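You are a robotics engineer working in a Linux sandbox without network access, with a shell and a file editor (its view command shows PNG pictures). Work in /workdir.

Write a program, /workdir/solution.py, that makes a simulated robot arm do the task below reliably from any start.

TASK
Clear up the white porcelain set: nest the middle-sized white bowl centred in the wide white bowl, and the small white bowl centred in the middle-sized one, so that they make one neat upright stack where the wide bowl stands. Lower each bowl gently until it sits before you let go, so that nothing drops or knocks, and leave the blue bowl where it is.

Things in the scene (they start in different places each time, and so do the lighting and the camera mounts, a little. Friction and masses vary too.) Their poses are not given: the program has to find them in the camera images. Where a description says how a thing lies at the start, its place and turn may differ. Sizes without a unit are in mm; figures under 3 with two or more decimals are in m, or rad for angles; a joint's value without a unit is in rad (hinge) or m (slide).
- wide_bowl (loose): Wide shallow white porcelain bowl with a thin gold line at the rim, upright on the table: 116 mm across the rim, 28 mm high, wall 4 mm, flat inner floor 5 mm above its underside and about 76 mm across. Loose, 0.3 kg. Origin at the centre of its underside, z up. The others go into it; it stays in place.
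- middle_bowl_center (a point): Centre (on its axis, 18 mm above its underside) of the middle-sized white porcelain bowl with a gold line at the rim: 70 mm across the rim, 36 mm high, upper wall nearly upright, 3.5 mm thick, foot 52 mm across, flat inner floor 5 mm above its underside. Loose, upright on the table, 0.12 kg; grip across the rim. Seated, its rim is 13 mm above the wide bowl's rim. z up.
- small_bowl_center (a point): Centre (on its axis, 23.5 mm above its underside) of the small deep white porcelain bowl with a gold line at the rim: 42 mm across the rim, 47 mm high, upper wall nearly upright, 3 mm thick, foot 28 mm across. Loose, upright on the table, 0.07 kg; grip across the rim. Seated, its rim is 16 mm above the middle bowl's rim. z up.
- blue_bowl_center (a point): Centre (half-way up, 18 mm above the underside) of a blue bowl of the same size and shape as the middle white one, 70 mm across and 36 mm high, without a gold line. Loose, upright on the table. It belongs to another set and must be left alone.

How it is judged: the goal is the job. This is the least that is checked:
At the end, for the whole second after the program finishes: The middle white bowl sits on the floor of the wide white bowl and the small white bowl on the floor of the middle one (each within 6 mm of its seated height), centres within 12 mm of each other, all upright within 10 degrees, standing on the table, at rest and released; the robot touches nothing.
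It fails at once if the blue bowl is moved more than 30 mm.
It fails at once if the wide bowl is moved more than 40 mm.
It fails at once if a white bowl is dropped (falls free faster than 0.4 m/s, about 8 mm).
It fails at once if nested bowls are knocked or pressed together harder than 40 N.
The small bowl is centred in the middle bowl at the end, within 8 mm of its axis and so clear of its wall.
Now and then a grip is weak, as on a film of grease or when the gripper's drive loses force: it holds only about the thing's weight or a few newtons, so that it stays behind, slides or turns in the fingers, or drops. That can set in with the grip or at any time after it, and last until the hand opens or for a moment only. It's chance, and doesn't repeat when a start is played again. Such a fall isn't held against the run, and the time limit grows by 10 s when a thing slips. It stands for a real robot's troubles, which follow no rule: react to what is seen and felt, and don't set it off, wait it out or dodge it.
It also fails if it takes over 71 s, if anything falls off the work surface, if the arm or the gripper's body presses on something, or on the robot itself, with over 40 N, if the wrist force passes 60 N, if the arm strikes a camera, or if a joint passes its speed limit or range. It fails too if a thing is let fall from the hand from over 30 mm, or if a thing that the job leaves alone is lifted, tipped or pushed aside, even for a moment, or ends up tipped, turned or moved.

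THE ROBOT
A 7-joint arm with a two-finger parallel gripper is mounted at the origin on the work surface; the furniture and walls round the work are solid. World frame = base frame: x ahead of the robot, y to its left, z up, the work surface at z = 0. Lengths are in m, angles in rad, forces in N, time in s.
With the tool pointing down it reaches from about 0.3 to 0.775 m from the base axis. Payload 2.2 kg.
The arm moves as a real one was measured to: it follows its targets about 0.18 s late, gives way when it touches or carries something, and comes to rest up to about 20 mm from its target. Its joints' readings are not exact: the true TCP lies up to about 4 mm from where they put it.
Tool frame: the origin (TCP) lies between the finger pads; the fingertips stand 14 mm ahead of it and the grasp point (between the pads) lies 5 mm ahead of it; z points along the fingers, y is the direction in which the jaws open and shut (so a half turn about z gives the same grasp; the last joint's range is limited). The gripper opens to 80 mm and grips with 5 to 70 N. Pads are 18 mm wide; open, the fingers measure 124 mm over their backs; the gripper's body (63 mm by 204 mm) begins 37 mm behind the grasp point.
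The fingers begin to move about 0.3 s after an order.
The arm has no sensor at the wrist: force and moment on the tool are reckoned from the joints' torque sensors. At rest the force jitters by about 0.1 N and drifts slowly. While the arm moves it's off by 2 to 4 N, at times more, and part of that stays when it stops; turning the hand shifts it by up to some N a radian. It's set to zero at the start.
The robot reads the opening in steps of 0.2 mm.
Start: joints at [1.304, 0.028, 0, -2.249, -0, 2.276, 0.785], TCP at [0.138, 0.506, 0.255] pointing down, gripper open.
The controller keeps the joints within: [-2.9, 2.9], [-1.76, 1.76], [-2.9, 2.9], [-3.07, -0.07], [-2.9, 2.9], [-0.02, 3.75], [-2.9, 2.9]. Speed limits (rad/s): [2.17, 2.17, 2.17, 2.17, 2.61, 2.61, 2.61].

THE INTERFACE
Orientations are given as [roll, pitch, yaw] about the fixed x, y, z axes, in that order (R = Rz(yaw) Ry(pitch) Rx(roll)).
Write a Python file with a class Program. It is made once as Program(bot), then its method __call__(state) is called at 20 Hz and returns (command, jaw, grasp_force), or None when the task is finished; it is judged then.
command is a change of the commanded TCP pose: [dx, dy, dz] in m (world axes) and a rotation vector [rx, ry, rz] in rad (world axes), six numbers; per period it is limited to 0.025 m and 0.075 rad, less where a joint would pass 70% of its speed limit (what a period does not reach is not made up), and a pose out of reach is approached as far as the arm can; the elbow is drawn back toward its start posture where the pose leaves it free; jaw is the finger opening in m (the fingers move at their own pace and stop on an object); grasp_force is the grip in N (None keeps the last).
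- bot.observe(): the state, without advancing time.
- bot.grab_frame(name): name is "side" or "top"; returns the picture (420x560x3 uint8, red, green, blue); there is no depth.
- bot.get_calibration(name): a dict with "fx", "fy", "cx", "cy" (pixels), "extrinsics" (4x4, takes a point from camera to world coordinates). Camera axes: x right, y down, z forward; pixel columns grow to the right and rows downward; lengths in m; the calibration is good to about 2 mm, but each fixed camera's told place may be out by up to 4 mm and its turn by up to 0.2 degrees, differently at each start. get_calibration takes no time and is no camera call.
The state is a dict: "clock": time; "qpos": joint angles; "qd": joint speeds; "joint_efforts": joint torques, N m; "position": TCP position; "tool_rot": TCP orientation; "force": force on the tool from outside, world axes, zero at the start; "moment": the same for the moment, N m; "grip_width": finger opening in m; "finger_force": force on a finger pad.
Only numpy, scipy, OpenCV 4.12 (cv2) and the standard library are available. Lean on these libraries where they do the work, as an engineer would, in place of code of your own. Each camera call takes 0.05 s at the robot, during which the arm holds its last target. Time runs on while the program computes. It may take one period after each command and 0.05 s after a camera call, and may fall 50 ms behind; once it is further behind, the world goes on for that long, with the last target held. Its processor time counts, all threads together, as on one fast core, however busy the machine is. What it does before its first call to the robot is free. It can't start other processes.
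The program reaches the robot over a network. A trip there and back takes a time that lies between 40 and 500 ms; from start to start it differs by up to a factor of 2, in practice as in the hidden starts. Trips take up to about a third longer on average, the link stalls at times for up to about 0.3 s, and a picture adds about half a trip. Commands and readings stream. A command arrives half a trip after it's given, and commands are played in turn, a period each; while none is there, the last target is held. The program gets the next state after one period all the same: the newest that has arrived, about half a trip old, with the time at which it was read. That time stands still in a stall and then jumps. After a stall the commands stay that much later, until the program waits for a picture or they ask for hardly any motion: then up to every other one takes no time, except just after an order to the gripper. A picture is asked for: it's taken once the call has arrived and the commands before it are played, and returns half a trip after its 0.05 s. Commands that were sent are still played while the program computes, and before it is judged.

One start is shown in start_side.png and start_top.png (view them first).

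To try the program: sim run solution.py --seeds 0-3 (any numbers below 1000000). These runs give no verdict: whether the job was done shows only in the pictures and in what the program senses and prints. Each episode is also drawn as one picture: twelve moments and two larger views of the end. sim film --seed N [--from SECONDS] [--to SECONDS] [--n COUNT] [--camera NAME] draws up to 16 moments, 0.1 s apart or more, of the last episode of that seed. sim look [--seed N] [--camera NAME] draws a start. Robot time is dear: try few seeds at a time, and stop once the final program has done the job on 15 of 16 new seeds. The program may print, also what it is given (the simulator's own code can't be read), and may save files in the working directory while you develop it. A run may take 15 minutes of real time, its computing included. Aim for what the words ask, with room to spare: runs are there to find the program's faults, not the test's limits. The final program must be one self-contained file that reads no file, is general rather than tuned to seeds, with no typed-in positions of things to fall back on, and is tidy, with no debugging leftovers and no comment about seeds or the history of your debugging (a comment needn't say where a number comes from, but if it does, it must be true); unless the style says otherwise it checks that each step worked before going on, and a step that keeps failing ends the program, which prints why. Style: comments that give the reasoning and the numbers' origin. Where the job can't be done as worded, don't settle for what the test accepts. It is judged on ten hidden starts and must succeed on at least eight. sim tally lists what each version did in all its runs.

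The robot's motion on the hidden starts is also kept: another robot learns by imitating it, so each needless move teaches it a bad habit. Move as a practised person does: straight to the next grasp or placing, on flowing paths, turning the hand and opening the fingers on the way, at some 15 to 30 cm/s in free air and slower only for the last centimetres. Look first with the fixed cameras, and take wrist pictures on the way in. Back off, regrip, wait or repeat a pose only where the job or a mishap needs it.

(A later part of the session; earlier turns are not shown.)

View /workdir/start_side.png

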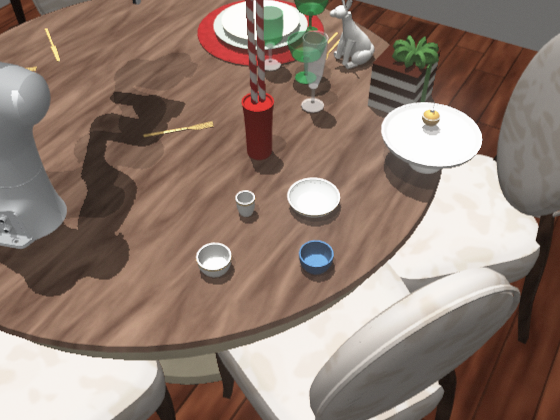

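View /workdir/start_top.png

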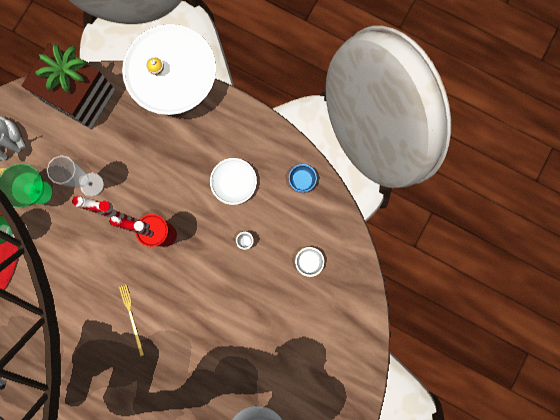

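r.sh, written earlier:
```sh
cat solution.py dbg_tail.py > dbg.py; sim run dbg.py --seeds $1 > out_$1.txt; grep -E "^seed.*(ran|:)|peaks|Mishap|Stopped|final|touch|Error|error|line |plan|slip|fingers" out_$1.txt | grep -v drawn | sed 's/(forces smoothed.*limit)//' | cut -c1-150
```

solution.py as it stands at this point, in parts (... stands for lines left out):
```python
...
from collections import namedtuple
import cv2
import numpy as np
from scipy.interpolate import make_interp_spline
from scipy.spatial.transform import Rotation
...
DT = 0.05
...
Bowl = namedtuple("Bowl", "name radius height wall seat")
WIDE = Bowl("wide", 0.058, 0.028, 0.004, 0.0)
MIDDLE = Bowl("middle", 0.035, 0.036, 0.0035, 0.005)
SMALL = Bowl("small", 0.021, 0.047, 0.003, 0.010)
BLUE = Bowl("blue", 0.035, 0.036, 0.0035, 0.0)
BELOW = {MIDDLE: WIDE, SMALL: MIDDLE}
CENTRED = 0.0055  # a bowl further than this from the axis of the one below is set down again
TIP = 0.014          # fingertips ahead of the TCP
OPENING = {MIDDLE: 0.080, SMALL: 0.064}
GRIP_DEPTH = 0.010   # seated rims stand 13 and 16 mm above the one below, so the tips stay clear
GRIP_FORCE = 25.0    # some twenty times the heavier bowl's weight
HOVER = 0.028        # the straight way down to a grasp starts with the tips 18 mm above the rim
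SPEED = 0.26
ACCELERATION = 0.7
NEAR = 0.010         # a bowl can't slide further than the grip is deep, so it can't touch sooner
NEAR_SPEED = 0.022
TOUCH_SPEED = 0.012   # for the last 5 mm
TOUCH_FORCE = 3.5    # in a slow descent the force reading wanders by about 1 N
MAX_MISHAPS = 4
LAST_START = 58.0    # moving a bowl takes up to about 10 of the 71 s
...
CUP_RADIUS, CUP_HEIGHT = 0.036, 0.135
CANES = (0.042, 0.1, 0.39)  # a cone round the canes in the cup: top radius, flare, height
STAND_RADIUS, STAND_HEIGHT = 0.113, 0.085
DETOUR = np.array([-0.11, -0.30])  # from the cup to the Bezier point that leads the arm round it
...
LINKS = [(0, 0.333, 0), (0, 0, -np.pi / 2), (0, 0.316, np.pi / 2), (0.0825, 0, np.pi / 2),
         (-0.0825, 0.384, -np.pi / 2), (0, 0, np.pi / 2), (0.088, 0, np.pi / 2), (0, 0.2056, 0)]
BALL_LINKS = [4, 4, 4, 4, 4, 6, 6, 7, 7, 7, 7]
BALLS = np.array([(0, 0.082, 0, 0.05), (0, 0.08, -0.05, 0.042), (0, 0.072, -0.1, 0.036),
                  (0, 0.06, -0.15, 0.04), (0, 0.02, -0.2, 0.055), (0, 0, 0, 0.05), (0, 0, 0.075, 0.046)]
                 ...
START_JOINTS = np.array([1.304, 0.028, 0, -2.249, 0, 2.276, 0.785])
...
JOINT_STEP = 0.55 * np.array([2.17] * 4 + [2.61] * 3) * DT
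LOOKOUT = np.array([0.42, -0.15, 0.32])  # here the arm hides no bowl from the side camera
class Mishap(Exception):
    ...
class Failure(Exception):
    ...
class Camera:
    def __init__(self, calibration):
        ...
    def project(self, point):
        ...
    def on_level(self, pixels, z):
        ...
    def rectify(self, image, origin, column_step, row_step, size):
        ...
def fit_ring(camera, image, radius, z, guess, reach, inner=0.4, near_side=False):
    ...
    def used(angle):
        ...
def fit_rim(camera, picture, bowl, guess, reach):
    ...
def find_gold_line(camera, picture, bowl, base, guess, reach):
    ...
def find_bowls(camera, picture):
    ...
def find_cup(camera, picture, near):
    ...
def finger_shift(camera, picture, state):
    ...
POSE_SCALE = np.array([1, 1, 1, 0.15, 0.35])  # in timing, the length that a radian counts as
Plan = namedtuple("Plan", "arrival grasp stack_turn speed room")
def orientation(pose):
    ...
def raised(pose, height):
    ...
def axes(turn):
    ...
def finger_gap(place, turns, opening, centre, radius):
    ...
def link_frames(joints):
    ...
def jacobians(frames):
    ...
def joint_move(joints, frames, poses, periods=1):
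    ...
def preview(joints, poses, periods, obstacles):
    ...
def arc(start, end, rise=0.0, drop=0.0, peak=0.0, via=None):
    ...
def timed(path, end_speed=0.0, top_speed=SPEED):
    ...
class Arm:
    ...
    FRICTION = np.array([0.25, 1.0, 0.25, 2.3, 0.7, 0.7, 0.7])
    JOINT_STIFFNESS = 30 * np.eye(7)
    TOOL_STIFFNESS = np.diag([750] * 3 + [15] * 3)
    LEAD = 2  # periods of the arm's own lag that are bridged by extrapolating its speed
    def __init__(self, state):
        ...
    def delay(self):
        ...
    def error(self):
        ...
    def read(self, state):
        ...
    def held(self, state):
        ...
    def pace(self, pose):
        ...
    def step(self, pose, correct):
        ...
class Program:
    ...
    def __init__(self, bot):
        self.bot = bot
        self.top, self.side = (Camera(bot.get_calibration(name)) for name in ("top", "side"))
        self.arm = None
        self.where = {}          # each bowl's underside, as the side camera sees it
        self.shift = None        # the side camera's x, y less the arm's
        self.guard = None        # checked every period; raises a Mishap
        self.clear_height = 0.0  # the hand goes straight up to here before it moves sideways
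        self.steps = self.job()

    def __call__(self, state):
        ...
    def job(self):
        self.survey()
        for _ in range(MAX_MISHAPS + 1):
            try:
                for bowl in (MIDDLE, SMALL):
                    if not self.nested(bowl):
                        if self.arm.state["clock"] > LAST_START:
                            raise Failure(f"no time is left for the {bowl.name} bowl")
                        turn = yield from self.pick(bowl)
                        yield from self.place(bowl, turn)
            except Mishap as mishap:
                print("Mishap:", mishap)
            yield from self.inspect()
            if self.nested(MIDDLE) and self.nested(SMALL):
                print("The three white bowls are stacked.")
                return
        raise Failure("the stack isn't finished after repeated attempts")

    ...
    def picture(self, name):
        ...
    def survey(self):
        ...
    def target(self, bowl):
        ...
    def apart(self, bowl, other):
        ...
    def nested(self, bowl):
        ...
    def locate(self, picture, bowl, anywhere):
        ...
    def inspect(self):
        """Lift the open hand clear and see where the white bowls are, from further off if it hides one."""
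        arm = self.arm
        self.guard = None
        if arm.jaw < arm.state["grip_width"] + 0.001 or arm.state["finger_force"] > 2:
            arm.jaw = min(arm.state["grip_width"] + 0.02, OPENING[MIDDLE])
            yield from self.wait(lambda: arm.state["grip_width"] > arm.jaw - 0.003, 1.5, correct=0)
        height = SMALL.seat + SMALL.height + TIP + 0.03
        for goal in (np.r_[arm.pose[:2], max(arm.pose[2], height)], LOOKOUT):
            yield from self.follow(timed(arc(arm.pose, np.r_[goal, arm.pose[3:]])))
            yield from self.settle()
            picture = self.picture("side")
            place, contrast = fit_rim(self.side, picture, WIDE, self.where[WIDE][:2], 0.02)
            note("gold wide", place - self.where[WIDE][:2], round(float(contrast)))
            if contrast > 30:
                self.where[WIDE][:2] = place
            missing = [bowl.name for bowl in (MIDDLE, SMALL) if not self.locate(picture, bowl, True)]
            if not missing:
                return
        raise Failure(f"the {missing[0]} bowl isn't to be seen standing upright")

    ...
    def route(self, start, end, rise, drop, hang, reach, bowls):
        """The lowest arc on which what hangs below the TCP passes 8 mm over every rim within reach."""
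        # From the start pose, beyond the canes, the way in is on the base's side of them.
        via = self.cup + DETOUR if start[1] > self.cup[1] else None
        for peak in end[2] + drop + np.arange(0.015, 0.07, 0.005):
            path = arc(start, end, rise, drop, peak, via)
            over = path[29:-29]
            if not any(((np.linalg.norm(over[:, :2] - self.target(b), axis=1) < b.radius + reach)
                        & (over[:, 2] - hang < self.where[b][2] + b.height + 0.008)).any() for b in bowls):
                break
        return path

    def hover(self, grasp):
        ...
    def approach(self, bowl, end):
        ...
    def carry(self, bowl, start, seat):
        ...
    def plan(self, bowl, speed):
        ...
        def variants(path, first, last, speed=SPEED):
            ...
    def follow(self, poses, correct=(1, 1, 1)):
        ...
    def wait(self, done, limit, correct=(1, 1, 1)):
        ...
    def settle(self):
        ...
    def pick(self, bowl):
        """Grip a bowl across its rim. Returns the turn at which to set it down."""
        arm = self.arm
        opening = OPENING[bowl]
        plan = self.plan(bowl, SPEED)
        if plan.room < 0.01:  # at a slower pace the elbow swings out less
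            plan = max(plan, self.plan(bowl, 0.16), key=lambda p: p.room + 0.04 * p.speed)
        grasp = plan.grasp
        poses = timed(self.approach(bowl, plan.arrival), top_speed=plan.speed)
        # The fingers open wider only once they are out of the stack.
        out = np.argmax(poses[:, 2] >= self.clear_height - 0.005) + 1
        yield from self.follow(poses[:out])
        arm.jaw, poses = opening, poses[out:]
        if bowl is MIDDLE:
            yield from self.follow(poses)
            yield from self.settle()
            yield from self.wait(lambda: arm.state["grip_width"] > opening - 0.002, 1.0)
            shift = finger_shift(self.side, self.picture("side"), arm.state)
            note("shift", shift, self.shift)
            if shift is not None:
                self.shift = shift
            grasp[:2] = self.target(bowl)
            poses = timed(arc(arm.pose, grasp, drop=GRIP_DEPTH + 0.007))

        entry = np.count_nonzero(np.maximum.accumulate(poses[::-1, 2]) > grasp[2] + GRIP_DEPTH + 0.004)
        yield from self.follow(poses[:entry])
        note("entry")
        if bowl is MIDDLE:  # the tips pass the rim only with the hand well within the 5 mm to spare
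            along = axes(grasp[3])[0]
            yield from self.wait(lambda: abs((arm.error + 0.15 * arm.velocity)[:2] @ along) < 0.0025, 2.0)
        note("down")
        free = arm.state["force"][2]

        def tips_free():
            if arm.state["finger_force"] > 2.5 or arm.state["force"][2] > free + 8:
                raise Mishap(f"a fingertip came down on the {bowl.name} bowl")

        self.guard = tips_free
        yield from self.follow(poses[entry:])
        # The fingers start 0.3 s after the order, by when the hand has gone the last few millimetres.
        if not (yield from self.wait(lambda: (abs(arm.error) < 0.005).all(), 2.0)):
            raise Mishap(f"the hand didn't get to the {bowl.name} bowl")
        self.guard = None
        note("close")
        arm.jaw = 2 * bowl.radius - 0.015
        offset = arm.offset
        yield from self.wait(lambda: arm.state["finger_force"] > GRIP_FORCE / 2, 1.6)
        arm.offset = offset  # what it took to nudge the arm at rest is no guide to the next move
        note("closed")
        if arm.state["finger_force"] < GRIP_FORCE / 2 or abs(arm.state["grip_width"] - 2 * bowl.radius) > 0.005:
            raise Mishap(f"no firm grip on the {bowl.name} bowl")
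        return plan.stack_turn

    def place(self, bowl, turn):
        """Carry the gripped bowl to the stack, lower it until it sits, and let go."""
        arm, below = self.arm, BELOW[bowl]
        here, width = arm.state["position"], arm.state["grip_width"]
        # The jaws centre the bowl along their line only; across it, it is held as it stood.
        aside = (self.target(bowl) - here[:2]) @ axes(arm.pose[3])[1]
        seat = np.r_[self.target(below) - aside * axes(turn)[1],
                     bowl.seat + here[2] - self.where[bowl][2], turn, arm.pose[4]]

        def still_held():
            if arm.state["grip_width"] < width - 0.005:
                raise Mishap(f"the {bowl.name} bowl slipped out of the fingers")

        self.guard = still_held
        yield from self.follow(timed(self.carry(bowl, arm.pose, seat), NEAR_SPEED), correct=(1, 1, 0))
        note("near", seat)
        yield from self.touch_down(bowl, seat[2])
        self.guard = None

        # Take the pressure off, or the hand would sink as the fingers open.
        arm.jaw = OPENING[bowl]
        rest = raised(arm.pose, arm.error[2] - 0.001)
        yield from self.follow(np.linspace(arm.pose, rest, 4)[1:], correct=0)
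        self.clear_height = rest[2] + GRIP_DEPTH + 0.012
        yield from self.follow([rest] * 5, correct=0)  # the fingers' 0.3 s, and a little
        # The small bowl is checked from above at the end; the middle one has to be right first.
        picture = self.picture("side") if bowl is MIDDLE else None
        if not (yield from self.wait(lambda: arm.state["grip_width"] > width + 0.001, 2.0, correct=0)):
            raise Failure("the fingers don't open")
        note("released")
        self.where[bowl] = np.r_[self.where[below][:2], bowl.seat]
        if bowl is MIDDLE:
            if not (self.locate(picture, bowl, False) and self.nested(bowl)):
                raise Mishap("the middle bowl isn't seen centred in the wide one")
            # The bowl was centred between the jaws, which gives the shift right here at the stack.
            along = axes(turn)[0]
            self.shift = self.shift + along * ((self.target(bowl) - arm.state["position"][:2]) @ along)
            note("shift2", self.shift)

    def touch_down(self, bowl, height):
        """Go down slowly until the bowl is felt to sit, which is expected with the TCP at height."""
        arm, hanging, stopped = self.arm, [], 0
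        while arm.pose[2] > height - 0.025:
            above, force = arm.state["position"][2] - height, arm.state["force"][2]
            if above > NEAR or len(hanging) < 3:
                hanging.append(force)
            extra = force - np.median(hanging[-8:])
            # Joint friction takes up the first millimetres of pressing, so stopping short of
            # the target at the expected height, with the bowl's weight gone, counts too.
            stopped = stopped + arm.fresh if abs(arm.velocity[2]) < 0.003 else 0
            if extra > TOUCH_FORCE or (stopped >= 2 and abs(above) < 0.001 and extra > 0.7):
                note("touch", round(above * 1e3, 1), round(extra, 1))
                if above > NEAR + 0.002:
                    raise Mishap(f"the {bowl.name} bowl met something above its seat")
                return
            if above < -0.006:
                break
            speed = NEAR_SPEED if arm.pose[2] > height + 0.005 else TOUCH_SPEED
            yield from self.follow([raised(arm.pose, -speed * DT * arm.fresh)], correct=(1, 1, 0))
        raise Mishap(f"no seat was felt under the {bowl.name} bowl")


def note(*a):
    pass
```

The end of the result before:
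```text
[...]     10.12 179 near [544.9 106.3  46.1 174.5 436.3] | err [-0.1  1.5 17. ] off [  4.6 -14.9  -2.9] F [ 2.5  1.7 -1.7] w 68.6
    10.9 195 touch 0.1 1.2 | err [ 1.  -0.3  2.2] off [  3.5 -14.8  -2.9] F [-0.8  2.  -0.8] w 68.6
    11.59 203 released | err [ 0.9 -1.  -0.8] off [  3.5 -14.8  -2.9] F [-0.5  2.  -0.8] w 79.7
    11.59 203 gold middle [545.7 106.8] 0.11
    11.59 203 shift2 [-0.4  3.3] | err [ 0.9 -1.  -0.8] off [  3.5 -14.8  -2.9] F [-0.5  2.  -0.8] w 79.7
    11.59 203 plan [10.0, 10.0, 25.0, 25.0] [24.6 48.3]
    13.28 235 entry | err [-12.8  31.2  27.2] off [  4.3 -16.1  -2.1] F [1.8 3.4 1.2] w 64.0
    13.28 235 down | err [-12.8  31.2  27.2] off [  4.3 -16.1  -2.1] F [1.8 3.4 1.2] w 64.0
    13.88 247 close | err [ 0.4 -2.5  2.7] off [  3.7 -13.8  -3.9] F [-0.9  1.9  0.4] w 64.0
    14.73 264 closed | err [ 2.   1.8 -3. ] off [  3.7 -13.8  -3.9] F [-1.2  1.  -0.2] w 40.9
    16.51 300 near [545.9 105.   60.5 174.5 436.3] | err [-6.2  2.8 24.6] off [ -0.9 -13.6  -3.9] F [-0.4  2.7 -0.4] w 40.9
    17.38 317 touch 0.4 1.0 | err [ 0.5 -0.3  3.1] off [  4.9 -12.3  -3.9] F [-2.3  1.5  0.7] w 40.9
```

```bash
cd /workdir; python3 - <<'E'
s=open('solution.py').read()
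def rep(a,b):
    global s
    assert a in s,a
    s=s.replace(a,b)
a=s.index("    def touch_down"); b=s.index("def note(")
s=s[:a]+'''    def touch_down(self, bowl, height):
        """Go down slowly until the bowl is felt to sit, which is expected with the TCP at height."""
        arm, hanging, stopped = self.arm, [], 0
        while arm.pose[2] > height - 0.025:
            above, force = arm.state["position"][2] - height, arm.state["force"][2]
            if above > NEAR or len(hanging) < 3:
                hanging.append(force)
            extra = force - np.median(hanging[-8:])
            still = abs(arm.velocity[2]) < 0.003 and np.linalg.norm(arm.velocity) < 0.015
            stopped = stopped + arm.fresh if still else 0
            # The force alone misleads while the arm moves, so the hand must have stopped too.
            # At the expected height it is enough that the bowl's weight has gone.
            felt = stopped >= 2 and extra > (0.7 if abs(above) < 0.001 else TOUCH_FORCE)
            if felt or extra > 3 * TOUCH_FORCE:
                note("touch", round(above * 1e3, 1), round(extra, 1))
                if above > 2 * NEAR:
                    break
                return
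            if above < -0.003:  # it sits, and is being pushed up through a weak grip
                return
            speed = NEAR_SPEED if arm.pose[2] > height + 0.005 else TOUCH_SPEED
            yield from self.follow([raised(arm.pose, -speed * DT * arm.fresh)], correct=(1, 1, 0))
        raise Failure(f"the {bowl.name} bowl doesn't go down to its seat, so it is kept in the hand")


'''+s[b:]
a=s.index('        note("close")'); b=s.index("    def place(")
s=s[:a]+'''        note("close")
        yield from self.grip(bowl)
        return plan.stack_turn

    def grip(self, bowl):
        """Close the fingers on the rim; if the grip feels weak, open them and close them afresh."""
        arm, offset, diameter = self.arm, self.arm.offset, 2 * bowl.radius
        for _ in range(3):
            arm.jaw = diameter - 0.015
            yield from self.wait(lambda: arm.state["grip_width"] < diameter + 0.001, 1.6)
            firm = yield from self.wait(lambda: arm.state["finger_force"] > GRIP_FORCE / 2, 0.3)
            arm.offset = offset  # what it took to nudge the arm at rest is no guide to the next move
            note("closed")
            if abs(arm.state["grip_width"] - diameter) > 0.005:
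                break
            if firm:
                return
            yield from self.open_fingers(bowl)
        raise Mishap(f"no firm grip on the {bowl.name} bowl")

    def open_fingers(self, bowl):
        arm = self.arm
        arm.jaw = OPENING[bowl]
        if not (yield from self.wait(lambda: arm.state["grip_width"] > 2 * bowl.radius + 0.001, 2.0, correct=0)):
            raise Failure("the fingers don't open")

'''+s[b:]
rep('''        if not (yield from self.wait(lambda: arm.state["grip_width"] > width + 0.001, 2.0, correct=0)):
            raise Failure("the fingers don't open")
''','''        yield from self.open_fingers(bowl)
''')
a=s.index("        self.guard = None\n        if arm.jaw <"); b=s.index("        height = SMALL.seat")
s=s[:a]+s[b:]
rep('''                print("Mishap:", mishap)
''','''                print("Mishap:", mishap)
                self.guard, self.arm.jaw = None, OPENING[bowl]
                if self.arm.state["finger_force"] > 1:
                    yield from self.open_fingers(bowl)
''')
rep('''        via = self.cup + DETOUR if start[1] > self.cup[1] else None
''','''        # The further right it ends, the more it has to bow out to keep 0.33 m from the base.
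        via = self.cup + DETOUR - [0.35 * min(end[1], 0), 0] if start[1] > self.cup[1] else None
''')
open('solution.py','w').write(s)
E
OMP_NUM_THREADS=1 python3 offplan.py | awk '{print}' | cut -c1-75 | head -48 | column -c 160
cat > inj_tail.py <<'E'
_D=Program
class Program(_D):
    inj=None
    def place(s,bowl,turn):
        h=int(s.where[BLUE][0]*1e4)
        if s.inj is None and bowl.name==WHICH:
            s.inj=len(s.L)+WHEN[h%len(WHEN)]; print('slip injected',bowl.name,s.inj-len(s.L))
        yield from super().place(bowl,turn)
    def __call__(s,st):
        r=super().__call__(st)
        if r and s.inj and s.inj<=len(s.L)<s.inj+3: return r[0],r[1]+.02,r[2]
        return r
E
cat > inj.sh <<'E'
(cat solution.py dbg_tail.py; echo "WHICH='$2'; WHEN=$3"; cat inj_tail.py) > inj.py; sim run inj.py --seeds $1 > out_i$1.txt;  grep -E "^seed.*(ran|:)|peaks|Mishap|Stopped|final|touch|Error|error|line |slip|gold" out_i$1.txt | sed 's/(forces smoothed.*limit)//' | cut -c1-110
E
sh inj.sh 22-24 small "[6,12,18]"; sh inj.sh 25-27 middle "[6,12,18]"
```

```text
seed 22: ran (24.09 s, 0.57 s of it while the program computed)
  peaks : {'wrist_N': 3.67, 'joint_speed': 0.4}
    9.67 172 touch -0.1 3.5 | err [ 1.2 -0.5  6.8] off [ 2.7 -1.3  4.7] F [-0.9  0.   3.1] w 67.9
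    10.45 180 gold middle [542.8  35.9] 0.117
    slip injected small 18
    Mishap: the small bowl slipped out of the fingers
    15.16 268 gold wide [-0.5  0. ] 121 | err [ 2.2  0.9 -0.1] off [-0.4 -3.   2.8] F [-0.7 -2.2  0.7] w 47.7
    15.16 268 gold middle [542.8  35.4] 0.124
    15.16 268 gold small [529.8  38.9] -0.007
    15.16 268 gold small [ 348.6 -242.7] 0.09
    20.68 375 touch 0.1 1.6 | err [ 1.2 -0.2  5.8] off [ 2.  -1.2  2.7] F [-1.4 -1.2  2.2] w 40.0
    22.67 408 gold wide [0. 0.] 70 | err [-3.4 -0.2  2.4] off [-1.5 -0.5  3.8] F [ 0.5 -0.1  0. ] w 64.0
    22.67 408 gold middle [542.8  35.9] 0.116
    22.67 408 gold small [544.3  36.4] 0.116
    log/r_1799222387294.pkl delay 7 final [ 1. -1.  5.] [1.5 0.5 5. ]
seed 23: ran (19.18 s, 0.44 s of it while the program computed)
  peaks : {'wrist_N': 4.28, 'joint_speed': 0.44}
    8.96 164 touch -0.2 0.7 | err [1.2 0.5 7.9] off [ 2.3 -1.5  4.9] F [-1.2  3.3  1.9] w 68.1
    9.72 172 gold middle [461.8 -32.7] 0.112
    slip injected small 18
    Mishap: the small bowl slipped out of the fingers
    15.78 284 gold wide [ 0.  -0.5] 133 | err [-1.  -0.4  1.3] off [1.6 0.8 2.7] F [-0.7  3.4 -0.1] w 64.0
    15.78 284 gold middle [461.8 -32.7] 0.112
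    15.78 284 gold small [467.8 -49.7] -0.003
    15.78 284 gold small [665.7  97.7] -0.007
    15.78 284 gold small [461.7 -53.2] -0.082
    17.78 319 gold wide [0.  0.5] 135 | err [ 3.6  3.8 -2.4] off [-1.2 -0.6  1.3] F [-0.1  3.8 -0.2] w 64.0
    17.78 319 gold middle [461.8 -32.7] 0.114
    17.78 319 gold small [466.8 -49.7] -0.005
    17.78 319 gold small [662.7  99.7] -0.009
    17.78 319 gold small [462.7 -53.5] -0.053
    Stopped: the small bowl isn't to be seen standing upright
    log/r_1799222369968.pkl delay 7 final [ 0.5 -1.   5. ] [215.3 124.4  -5. ]
seed 24: ran (17.86 s, 0.39 s of it while the program computed)
  peaks : {'wrist_N': 2.01, 'joint_speed': 0.57}
    8.93 164 touch 0.3 2.0 | err [0.7 0.5 4.2] off [ 2.  -2.3  4.6] F [-0.9 -1.8  1.4] w 68.6
    9.49 172 gold middle [614.2 117.7] 0.101
    slip injected small 6
    Mishap: the small bowl slipped out of the fingers
    14.65 270 gold wide [-0.5 -0.5] 113 | err [-1.2  1.7  0.9] off [-0.4 -5.5  1.8] F [ 0.   1.3 -1. ] w 41.1
    14.65 270 gold middle [613.7 117.7] 0.124
    14.65 270 gold small [602.7 126.7] -0.002
    14.65 270 gold small [ 422.5 -221.6] -0.015
    14.65 270 gold small [613.8  95.8] 0.022
    16.48 303 gold wide [ 0.  -0.5] 122 | err [ 1.5 -2.5 -1.3] off [-1.8 -2.6  2.4] F [-1.5 -1.8 -2.7] w 64.0
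    16.48 303 gold middle [613.7 117.7] 0.135
    16.48 303 gold small [606.2 121.2] -0.003
    16.48 303 gold small [ 399.  -220.1] -0.012
    16.48 303 gold small [620.8  98.5] -0.043
    Stopped: the small bowl isn't to be seen standing upright
    log/r_1799222367401.pkl delay 6 final [-2. -1.  5.] [-206.7 -353.3   -5. ]
seed 22 drawn, picture: /workdir/pics/film_37_22.png
seed 23 drawn, picture: /workdir/pics/film_37_23.png
seed 24 drawn, picture: /workdir/pics/film_37_24.png
seed 25: ran (12.26 s, 0.38 s of it while the program computed)
  peaks : {'wrist_N': 1.95, 'joint_speed': 0.55}
    slip injected middle 12
    Mishap: the middle bowl slipped out of the fingers
    8.4 146 gold wide [2. 0.] 99 | err [-1.1 -0.3  0.8] off [-0.7 -2.5  3.7] F [-0.1  2.1  2.9] w 79.9
    8.4 146 gold middle [659.1 -46.5] -0.011
    8.4 146 gold middle [501.9  20.9] 0.002
    8.4 146 gold middle [ 585.3 -180.8] -0.023
    8.4 146 gold small [512.4  13.4] -0.005
    8.4 146 gold small [ 380.3 -272.2] 0.081
    10.87 190 gold wide [0.  0.5] 112 | err [ 1.   2.  -0.7] off [ 0.2 -1.9  2.7] F [-1.3  1.6 -0.1] w 79.9
    10.87 190 gold middle [658.6 -46. ] -0.003
    10.87 190 gold middle [514.9   9.9] -0.001
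    10.87 190 gold middle [ 585.3 -181.1] -0.004
    10.87 190 gold small [513.4  29.9] -0.0
    10.87 190 gold small [ 380.8 -272.2] 0.093
    Stopped: the middle bowl isn't to be seen standing upright
    log/r_1799222438834.pkl delay 7 final [-176.7   37.     0. ] [-120.7 -289.1    0. ]
seed 26: ran (12.37 s, 0.33 s of it while the program computed)
  peaks : {'wrist_N': 2.1, 'joint_speed': 0.45}
    slip injected middle 18
    Mishap: the middle bowl slipped out of the fingers
    9.05 161 gold wide [ 0.5 -1. ] 106 | err [-0.9  0.5  3.3] off [ 0.2 -2.3  3.9] F [ 1.1  0.4 -1.7] w 79.9
    9.05 161 gold middle [ 430.5 -139.3] -0.018
    9.05 161 gold middle [655.4 -64. ] 0.002
    9.05 161 gold middle [520.7 -74.7] 0.003
    9.05 161 gold small [662.4 -53.5] -0.005
    9.05 161 gold small [ 527.  -142.8] 0.091
    10.97 194 gold wide [ 0.  -0.5] 82 | err [ 2.   0.5 -2.2] off [-2.2 -2.9  1.7] F [ 0.5  3.1 -2.7] w 79.9
    10.97 194 gold middle [ 430.  -139.8] -0.008
    10.97 194 gold middle [669.4 -59. ] -0.003
    10.97 194 gold middle [521.2 -74.9] 0.001
    10.97 194 gold small [678.9 -53.5] -0.005
    10.97 194 gold small [ 527.  -142.8] 0.095
    Stopped: the middle bowl isn't to be seen standing upright
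    log/r_1799222438369.pkl delay 7 final [257.4  57.8   0. ] [-142.4  -86.8    0. ]
seed 27: ran (26.62 s, 0.51 s of it while the program computed)
  peaks : {'wrist_N': 4.47, 'joint_speed': 0.43}
    slip injected middle 18
    Mishap: the middle bowl slipped out of the fingers
    9.13 160 gold wide [0.  0.5] 102 | err [-3.1 -0.1  3. ] off [-1.1 -2.2  4.1] F [ 0.1  0.5 -0.1] w 79.9
    9.13 160 gold middle [581.6  28.4] 0.141
    9.13 160 gold small [589.1  12.9] -0.002
    9.13 160 gold small [ 422.5 -105.9] 0.108
    13.04 232 touch 0.0 2.8 | err [-2.   0.9  3.3] off [ 1.2 -1.9  3.5] F [-1.4  2.   0.8] w 69.2
    13.75 240 gold middle [583.6  20.9] 0.15
    Mishap: the small bowl slipped out of the fingers
    17.95 318 gold wide [0.5 0.5] 106 | err [2.1 1.9 1.7] off [-1.5 -3.2  2.6] F [-1.7  1.  -1. ] w 51.8
    17.95 318 gold middle [583.6  20.9] 0.162
    17.95 318 gold small [591.1   6.4] -0.0
    17.95 318 gold small [ 424.  -103.9] 0.092
    23.36 424 touch 0.2 1.1 | err [ 1.1 -0.2  7.1] off [ 1.8 -3.2  2.3] F [-1.9  2.8  2.1] w 40.0
    25.27 457 gold wide [-0.5 -0.5] 103 | err [-3.  -0.4  1.4] off [-1.2 -1.7  3.1] F [1.1 3.8 2.1] w 64.0
    25.27 457 gold middle [583.6  20.9] 0.156
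    25.27 457 gold small [585.1  21.9] 0.128
    log/r_1799222483999.pkl delay 8 final [0.  0.5 5. ] [1.5 1.  5. ]
seed 25 drawn, picture: /workdir/pics/film_40_25.png
seed 26 drawn, picture: /workdir/pics/film_40_26.png
seed 27 drawn, picture: /workdir/pics/film_40_27.png
bash: column: command not found
```

```bash
cd /workdir; python3 - <<'E'
import pickle,cv2,numpy as np
ims=[]
for f in ('1799222369968','1799222367401','1799222438834','1799222438369'):
    d=pickle.load(open(f'log/r_{f}.pkl','rb'))
    ims.append(np.vstack([cv2.resize(d['pics'][k]['im'][130:330,150:400,::-1],None,fx=2,fy=2,interpolation=cv2.INTER_CUBIC) for k in (1,-2,-1)]))
cv2.imwrite('m.png',np.hstack(ims))
E
```

View /workdir/m.png

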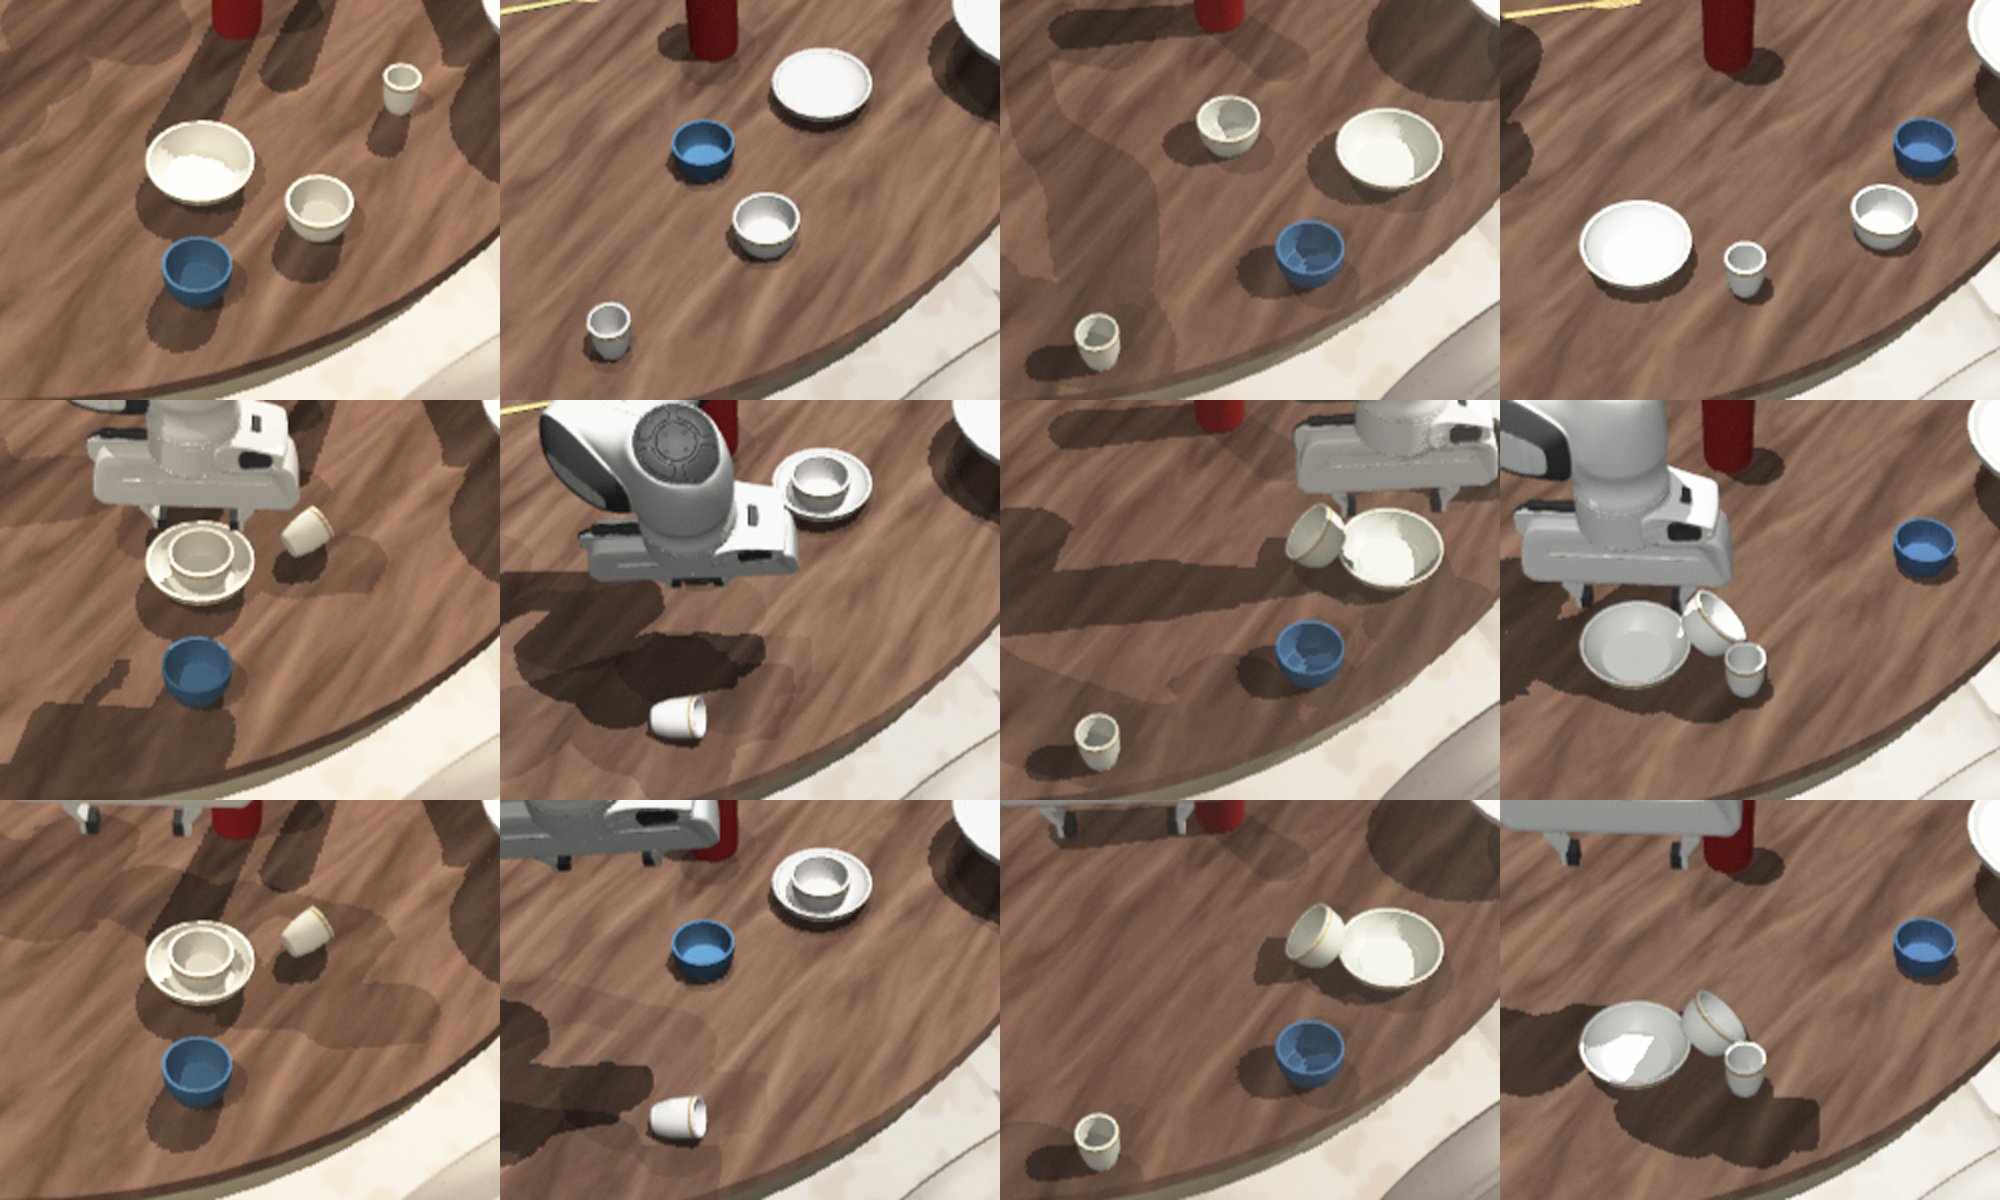

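```bash
cd /workdir; sed -i 's/|touch|/|/; s/|plan|slip|fingers/|slip/' r.sh; sh r.sh 30-41; cat > weak.py <<'E'
import pickle,glob,sys,numpy as np
for f in sorted(glob.glob('log/r_*'))[-int(sys.argv[1]):]:
    L=pickle.load(open(f,'rb'))['L']; F=np.array([l[0]['finger_force'] for l in L]); J=np.array([l[3] for l in L]); W=np.array([l[0]['grip_width'] for l in L]); Z=np.array([l[0]['position'][2] for l in L])
    for i in range(1,len(L)-1):
        if F[i]<20 and F[i-1]>=20 and J[i]<W[i] and J[i-8]<W[i]:
            k=i
            while F[k-1]>20: k-=1
            print(f,i,'after',i-k,'F',F[i:i+22].round().astype(int).tolist(),'z',(Z[i:i+22:3]*1e3).round().tolist())
E
python3 weak.py 26
```

```text
seed 30: ran (20.93 s, 0.38 s of it while the program computed)
  peaks : {'wrist_N': 2.15, 'joint_speed': 0.54}
    log/r_1799222591989.pkl delay 8 final [-3.  -2.5  5. ] [0.5 0.5 5. ]
seed 31: ran (18.03 s, 0.32 s of it while the program computed)
  peaks : {'wrist_N': 3.06, 'joint_speed': 0.45}
    log/r_1799222579496.pkl delay 6 final [ 0.5 -0.5  5. ] [ 2.  -2.5  5. ]
seed 32: ran (17.87 s, 0.27 s of it while the program computed)
  peaks : {'wrist_N': 2.39, 'joint_speed': 0.58}
    log/r_1799222581043.pkl delay 7 final [-0.5  1.   5. ] [1.5 3.  5. ]
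seed 33: ran (18.07 s, 0.3 s of it while the program computed)
  peaks : {'wrist_N': 5.72, 'joint_speed': 0.54}
    log/r_1799222580256.pkl delay 8 final [-0.5  0.   5. ] [ 0.5 -2.5  5. ]
seed 34: ran (20.67 s, 0.28 s of it while the program computed)
  peaks : {'wrist_N': 3.16, 'joint_speed': 0.55}
    log/r_1799222631153.pkl delay 11 final [4.5 0.  5. ] [ 0. -2.  5.]
seed 35: ran (19.92 s, 0.33 s of it while the program computed)
  peaks : {'wrist_N': 3.03, 'joint_speed': 0.54}
    log/r_1799222625902.pkl delay 7 final [2. 0. 5.] [0. 1. 5.]
seed 36: ran (18.75 s, 0.43 s of it while the program computed)
  peaks : {'wrist_N': 4.18, 'joint_speed': 0.49}
    log/r_1799222625919.pkl delay 8 final [ 0. -2.  5.] [ 1.5 -1.   5. ]
seed 37: ran (18.27 s, 0.2 s of it while the program computed)
  peaks : {'wrist_N': 2.05, 'joint_speed': 0.56}
    log/r_1799222634029.pkl delay 7 final [2. 2. 5.] [0.  0.5 5. ]
seed 38: ran (26.17 s, 0.72 s of it while the program computed)
  peaks : {'wrist_N': 7.1, 'joint_speed': 0.52}
    Mishap: the middle bowl isn't seen centred in the wide one
    log/r_1799222684338.pkl delay 12 final [ 2.5 -1.   5. ] [ 3.  -0.5  5. ]
seed 39: ran (20.17 s, 0.89 s of it while the program computed)
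  peaks : {'wrist_N': 2.77, 'joint_speed': 0.55}
    log/r_1799222674040.pkl delay 8 final [3.  1.5 5. ] [ 2. -2.  5.]
seed 40: ran (18.53 s, 0.52 s of it while the program computed)
  peaks : {'wrist_N': 2.33, 'joint_speed': 0.4}
    log/r_1799222675853.pkl delay 8 final [-0.5 -2.   5. ] [0.5 2.5 5. ]
seed 41: ran (18.28 s, 0.52 s of it while the program computed)
  peaks : {'wrist_N': 2.49, 'joint_speed': 0.48}
    log/r_1799222675667.pkl delay 7 final [ 0.5 -2.   5. ] [ 1.  -1.5  5. ]
log/r_1799222151494.pkl 155 after 47 F [19, 11, 25, 25, 25, 25, 25, 25, 25, 25, 25, 25, 25, 25, 25, 25, 25, 25, 25, 25, 25, 0] z [52.0, 50.0, 49.0, 49.0, 49.0, 49.0, 49.0, 49.0]
log/r_1799222159608.pkl 111 after 2 F [19, 5, 4, 4, 4, 4, 4, 4, 4, 4, 0, 0, 0, 0, 0, 0, 0, 0, 0, 0, 0, 0] z [41.0, 41.0, 41.0, 47.0, 61.0, 76.0, 85.0, 90.0]
log/r_1799222367401.pkl 256 after 13 F [6, 0, 0, 0, 0, 0, 0, 0, 0, 0, 0, 0, 0, 0, 0, 0, 0, 0, 0, 0, 0, 0] z [77.0, 91.0, 100.0, 105.0, 109.0, 107.0, 106.0, 107.0]
log/r_1799222369968.pkl 258 after 29 F [2, 0, 0, 0, 0, 0, 0, 0, 0, 0, 0, 0, 0, 0, 0, 0, 0, 0, 0, 0, 0, 0] z [104.0, 104.0, 103.0, 99.0, 91.0, 81.0, 81.0, 88.0]
log/r_1799222387294.pkl 251 after 4 F [10, 3, 2, 2, 2, 2, 2, 2, 0, 0, 0, 0, 0, 0, 0, 0, 0, 0, 0, 0, 0, 0] z [51.0, 52.0, 60.0, 74.0, 89.0, 98.0, 101.0, 101.0]
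log/r_1799222438369.pkl 138 after 26 F [0, 0, 0, 0, 0, 0, 0, 0, 0, 0, 0, 0, 0, 0, 0, 0, 0, 0, 0, 0, 0, 0] z [94.0, 93.0, 91.0, 84.0, 79.0, 81.0, 90.0, 99.0]
log/r_1799222438834.pkl 120 after 20 F [0, 0, 0, 0, 0, 0, 0, 0, 0, 0, 0, 0, 0, 0, 0, 0, 0, 0, 0, 0, 0, 0] z [94.0, 96.0, 91.0, 81.0, 81.0, 73.0, 78.0, 89.0]
log/r_1799222483999.pkl 133 after 26 F [0, 0, 0, 0, 0, 0, 0, 0, 0, 0, 0, 0, 0, 0, 0, 0, 0, 0, 0, 0, 0, 0] z [79.0, 70.0, 61.0, 61.0, 55.0, 57.0, 68.0, 86.0]
log/r_1799222483999.pkl 300 after 3 F [19, 8, 7, 7, 7, 7, 7, 7, 0, 0, 0, 0, 0, 0, 0, 0, 0, 0, 0, 0, 0, 0] z [52.0, 52.0, 55.0, 67.0, 87.0, 100.0, 103.0, 103.0]
log/r_1799222580256.pkl 124 after 9 F [12, 25, 25, 25, 25, 25, 25, 25, 25, 25, 25, 25, 25, 25, 25, 25, 25, 25, 25, 25, 25, 25] z [44.0, 53.0, 65.0, 79.0, 85.0, 86.0, 83.0, 79.0]
log/r_1799222591989.pkl 260 after 6 F [14, 12, 11, 11, 11, 11, 11, 11, 11, 11, 11, 11, 11, 11, 11, 11, 11, 11, 11, 11, 11, 11] z [53.0, 56.0, 65.0, 81.0, 93.0, 100.0, 103.0, 108.0]
log/r_1799222684338.pkl 159 after 51 F [15, 25, 25, 25, 25, 25, 25, 25, 25, 25, 25, 25, 25, 25, 25, 25, 25, 25, 25, 25, 25, 25] z [63.0, 54.0, 51.0, 51.0, 51.0, 51.0, 51.0, 51.0]
log/r_1799222684338.pkl 356 after 5 F [7, 6, 6, 6, 6, 6, 6, 6, 25, 25, 25, 25, 25, 25, 25, 25, 25, 25, 25, 25, 25, 25] z [48.0, 48.0, 49.0, 54.0, 68.0, 84.0, 94.0, 99.0]
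```

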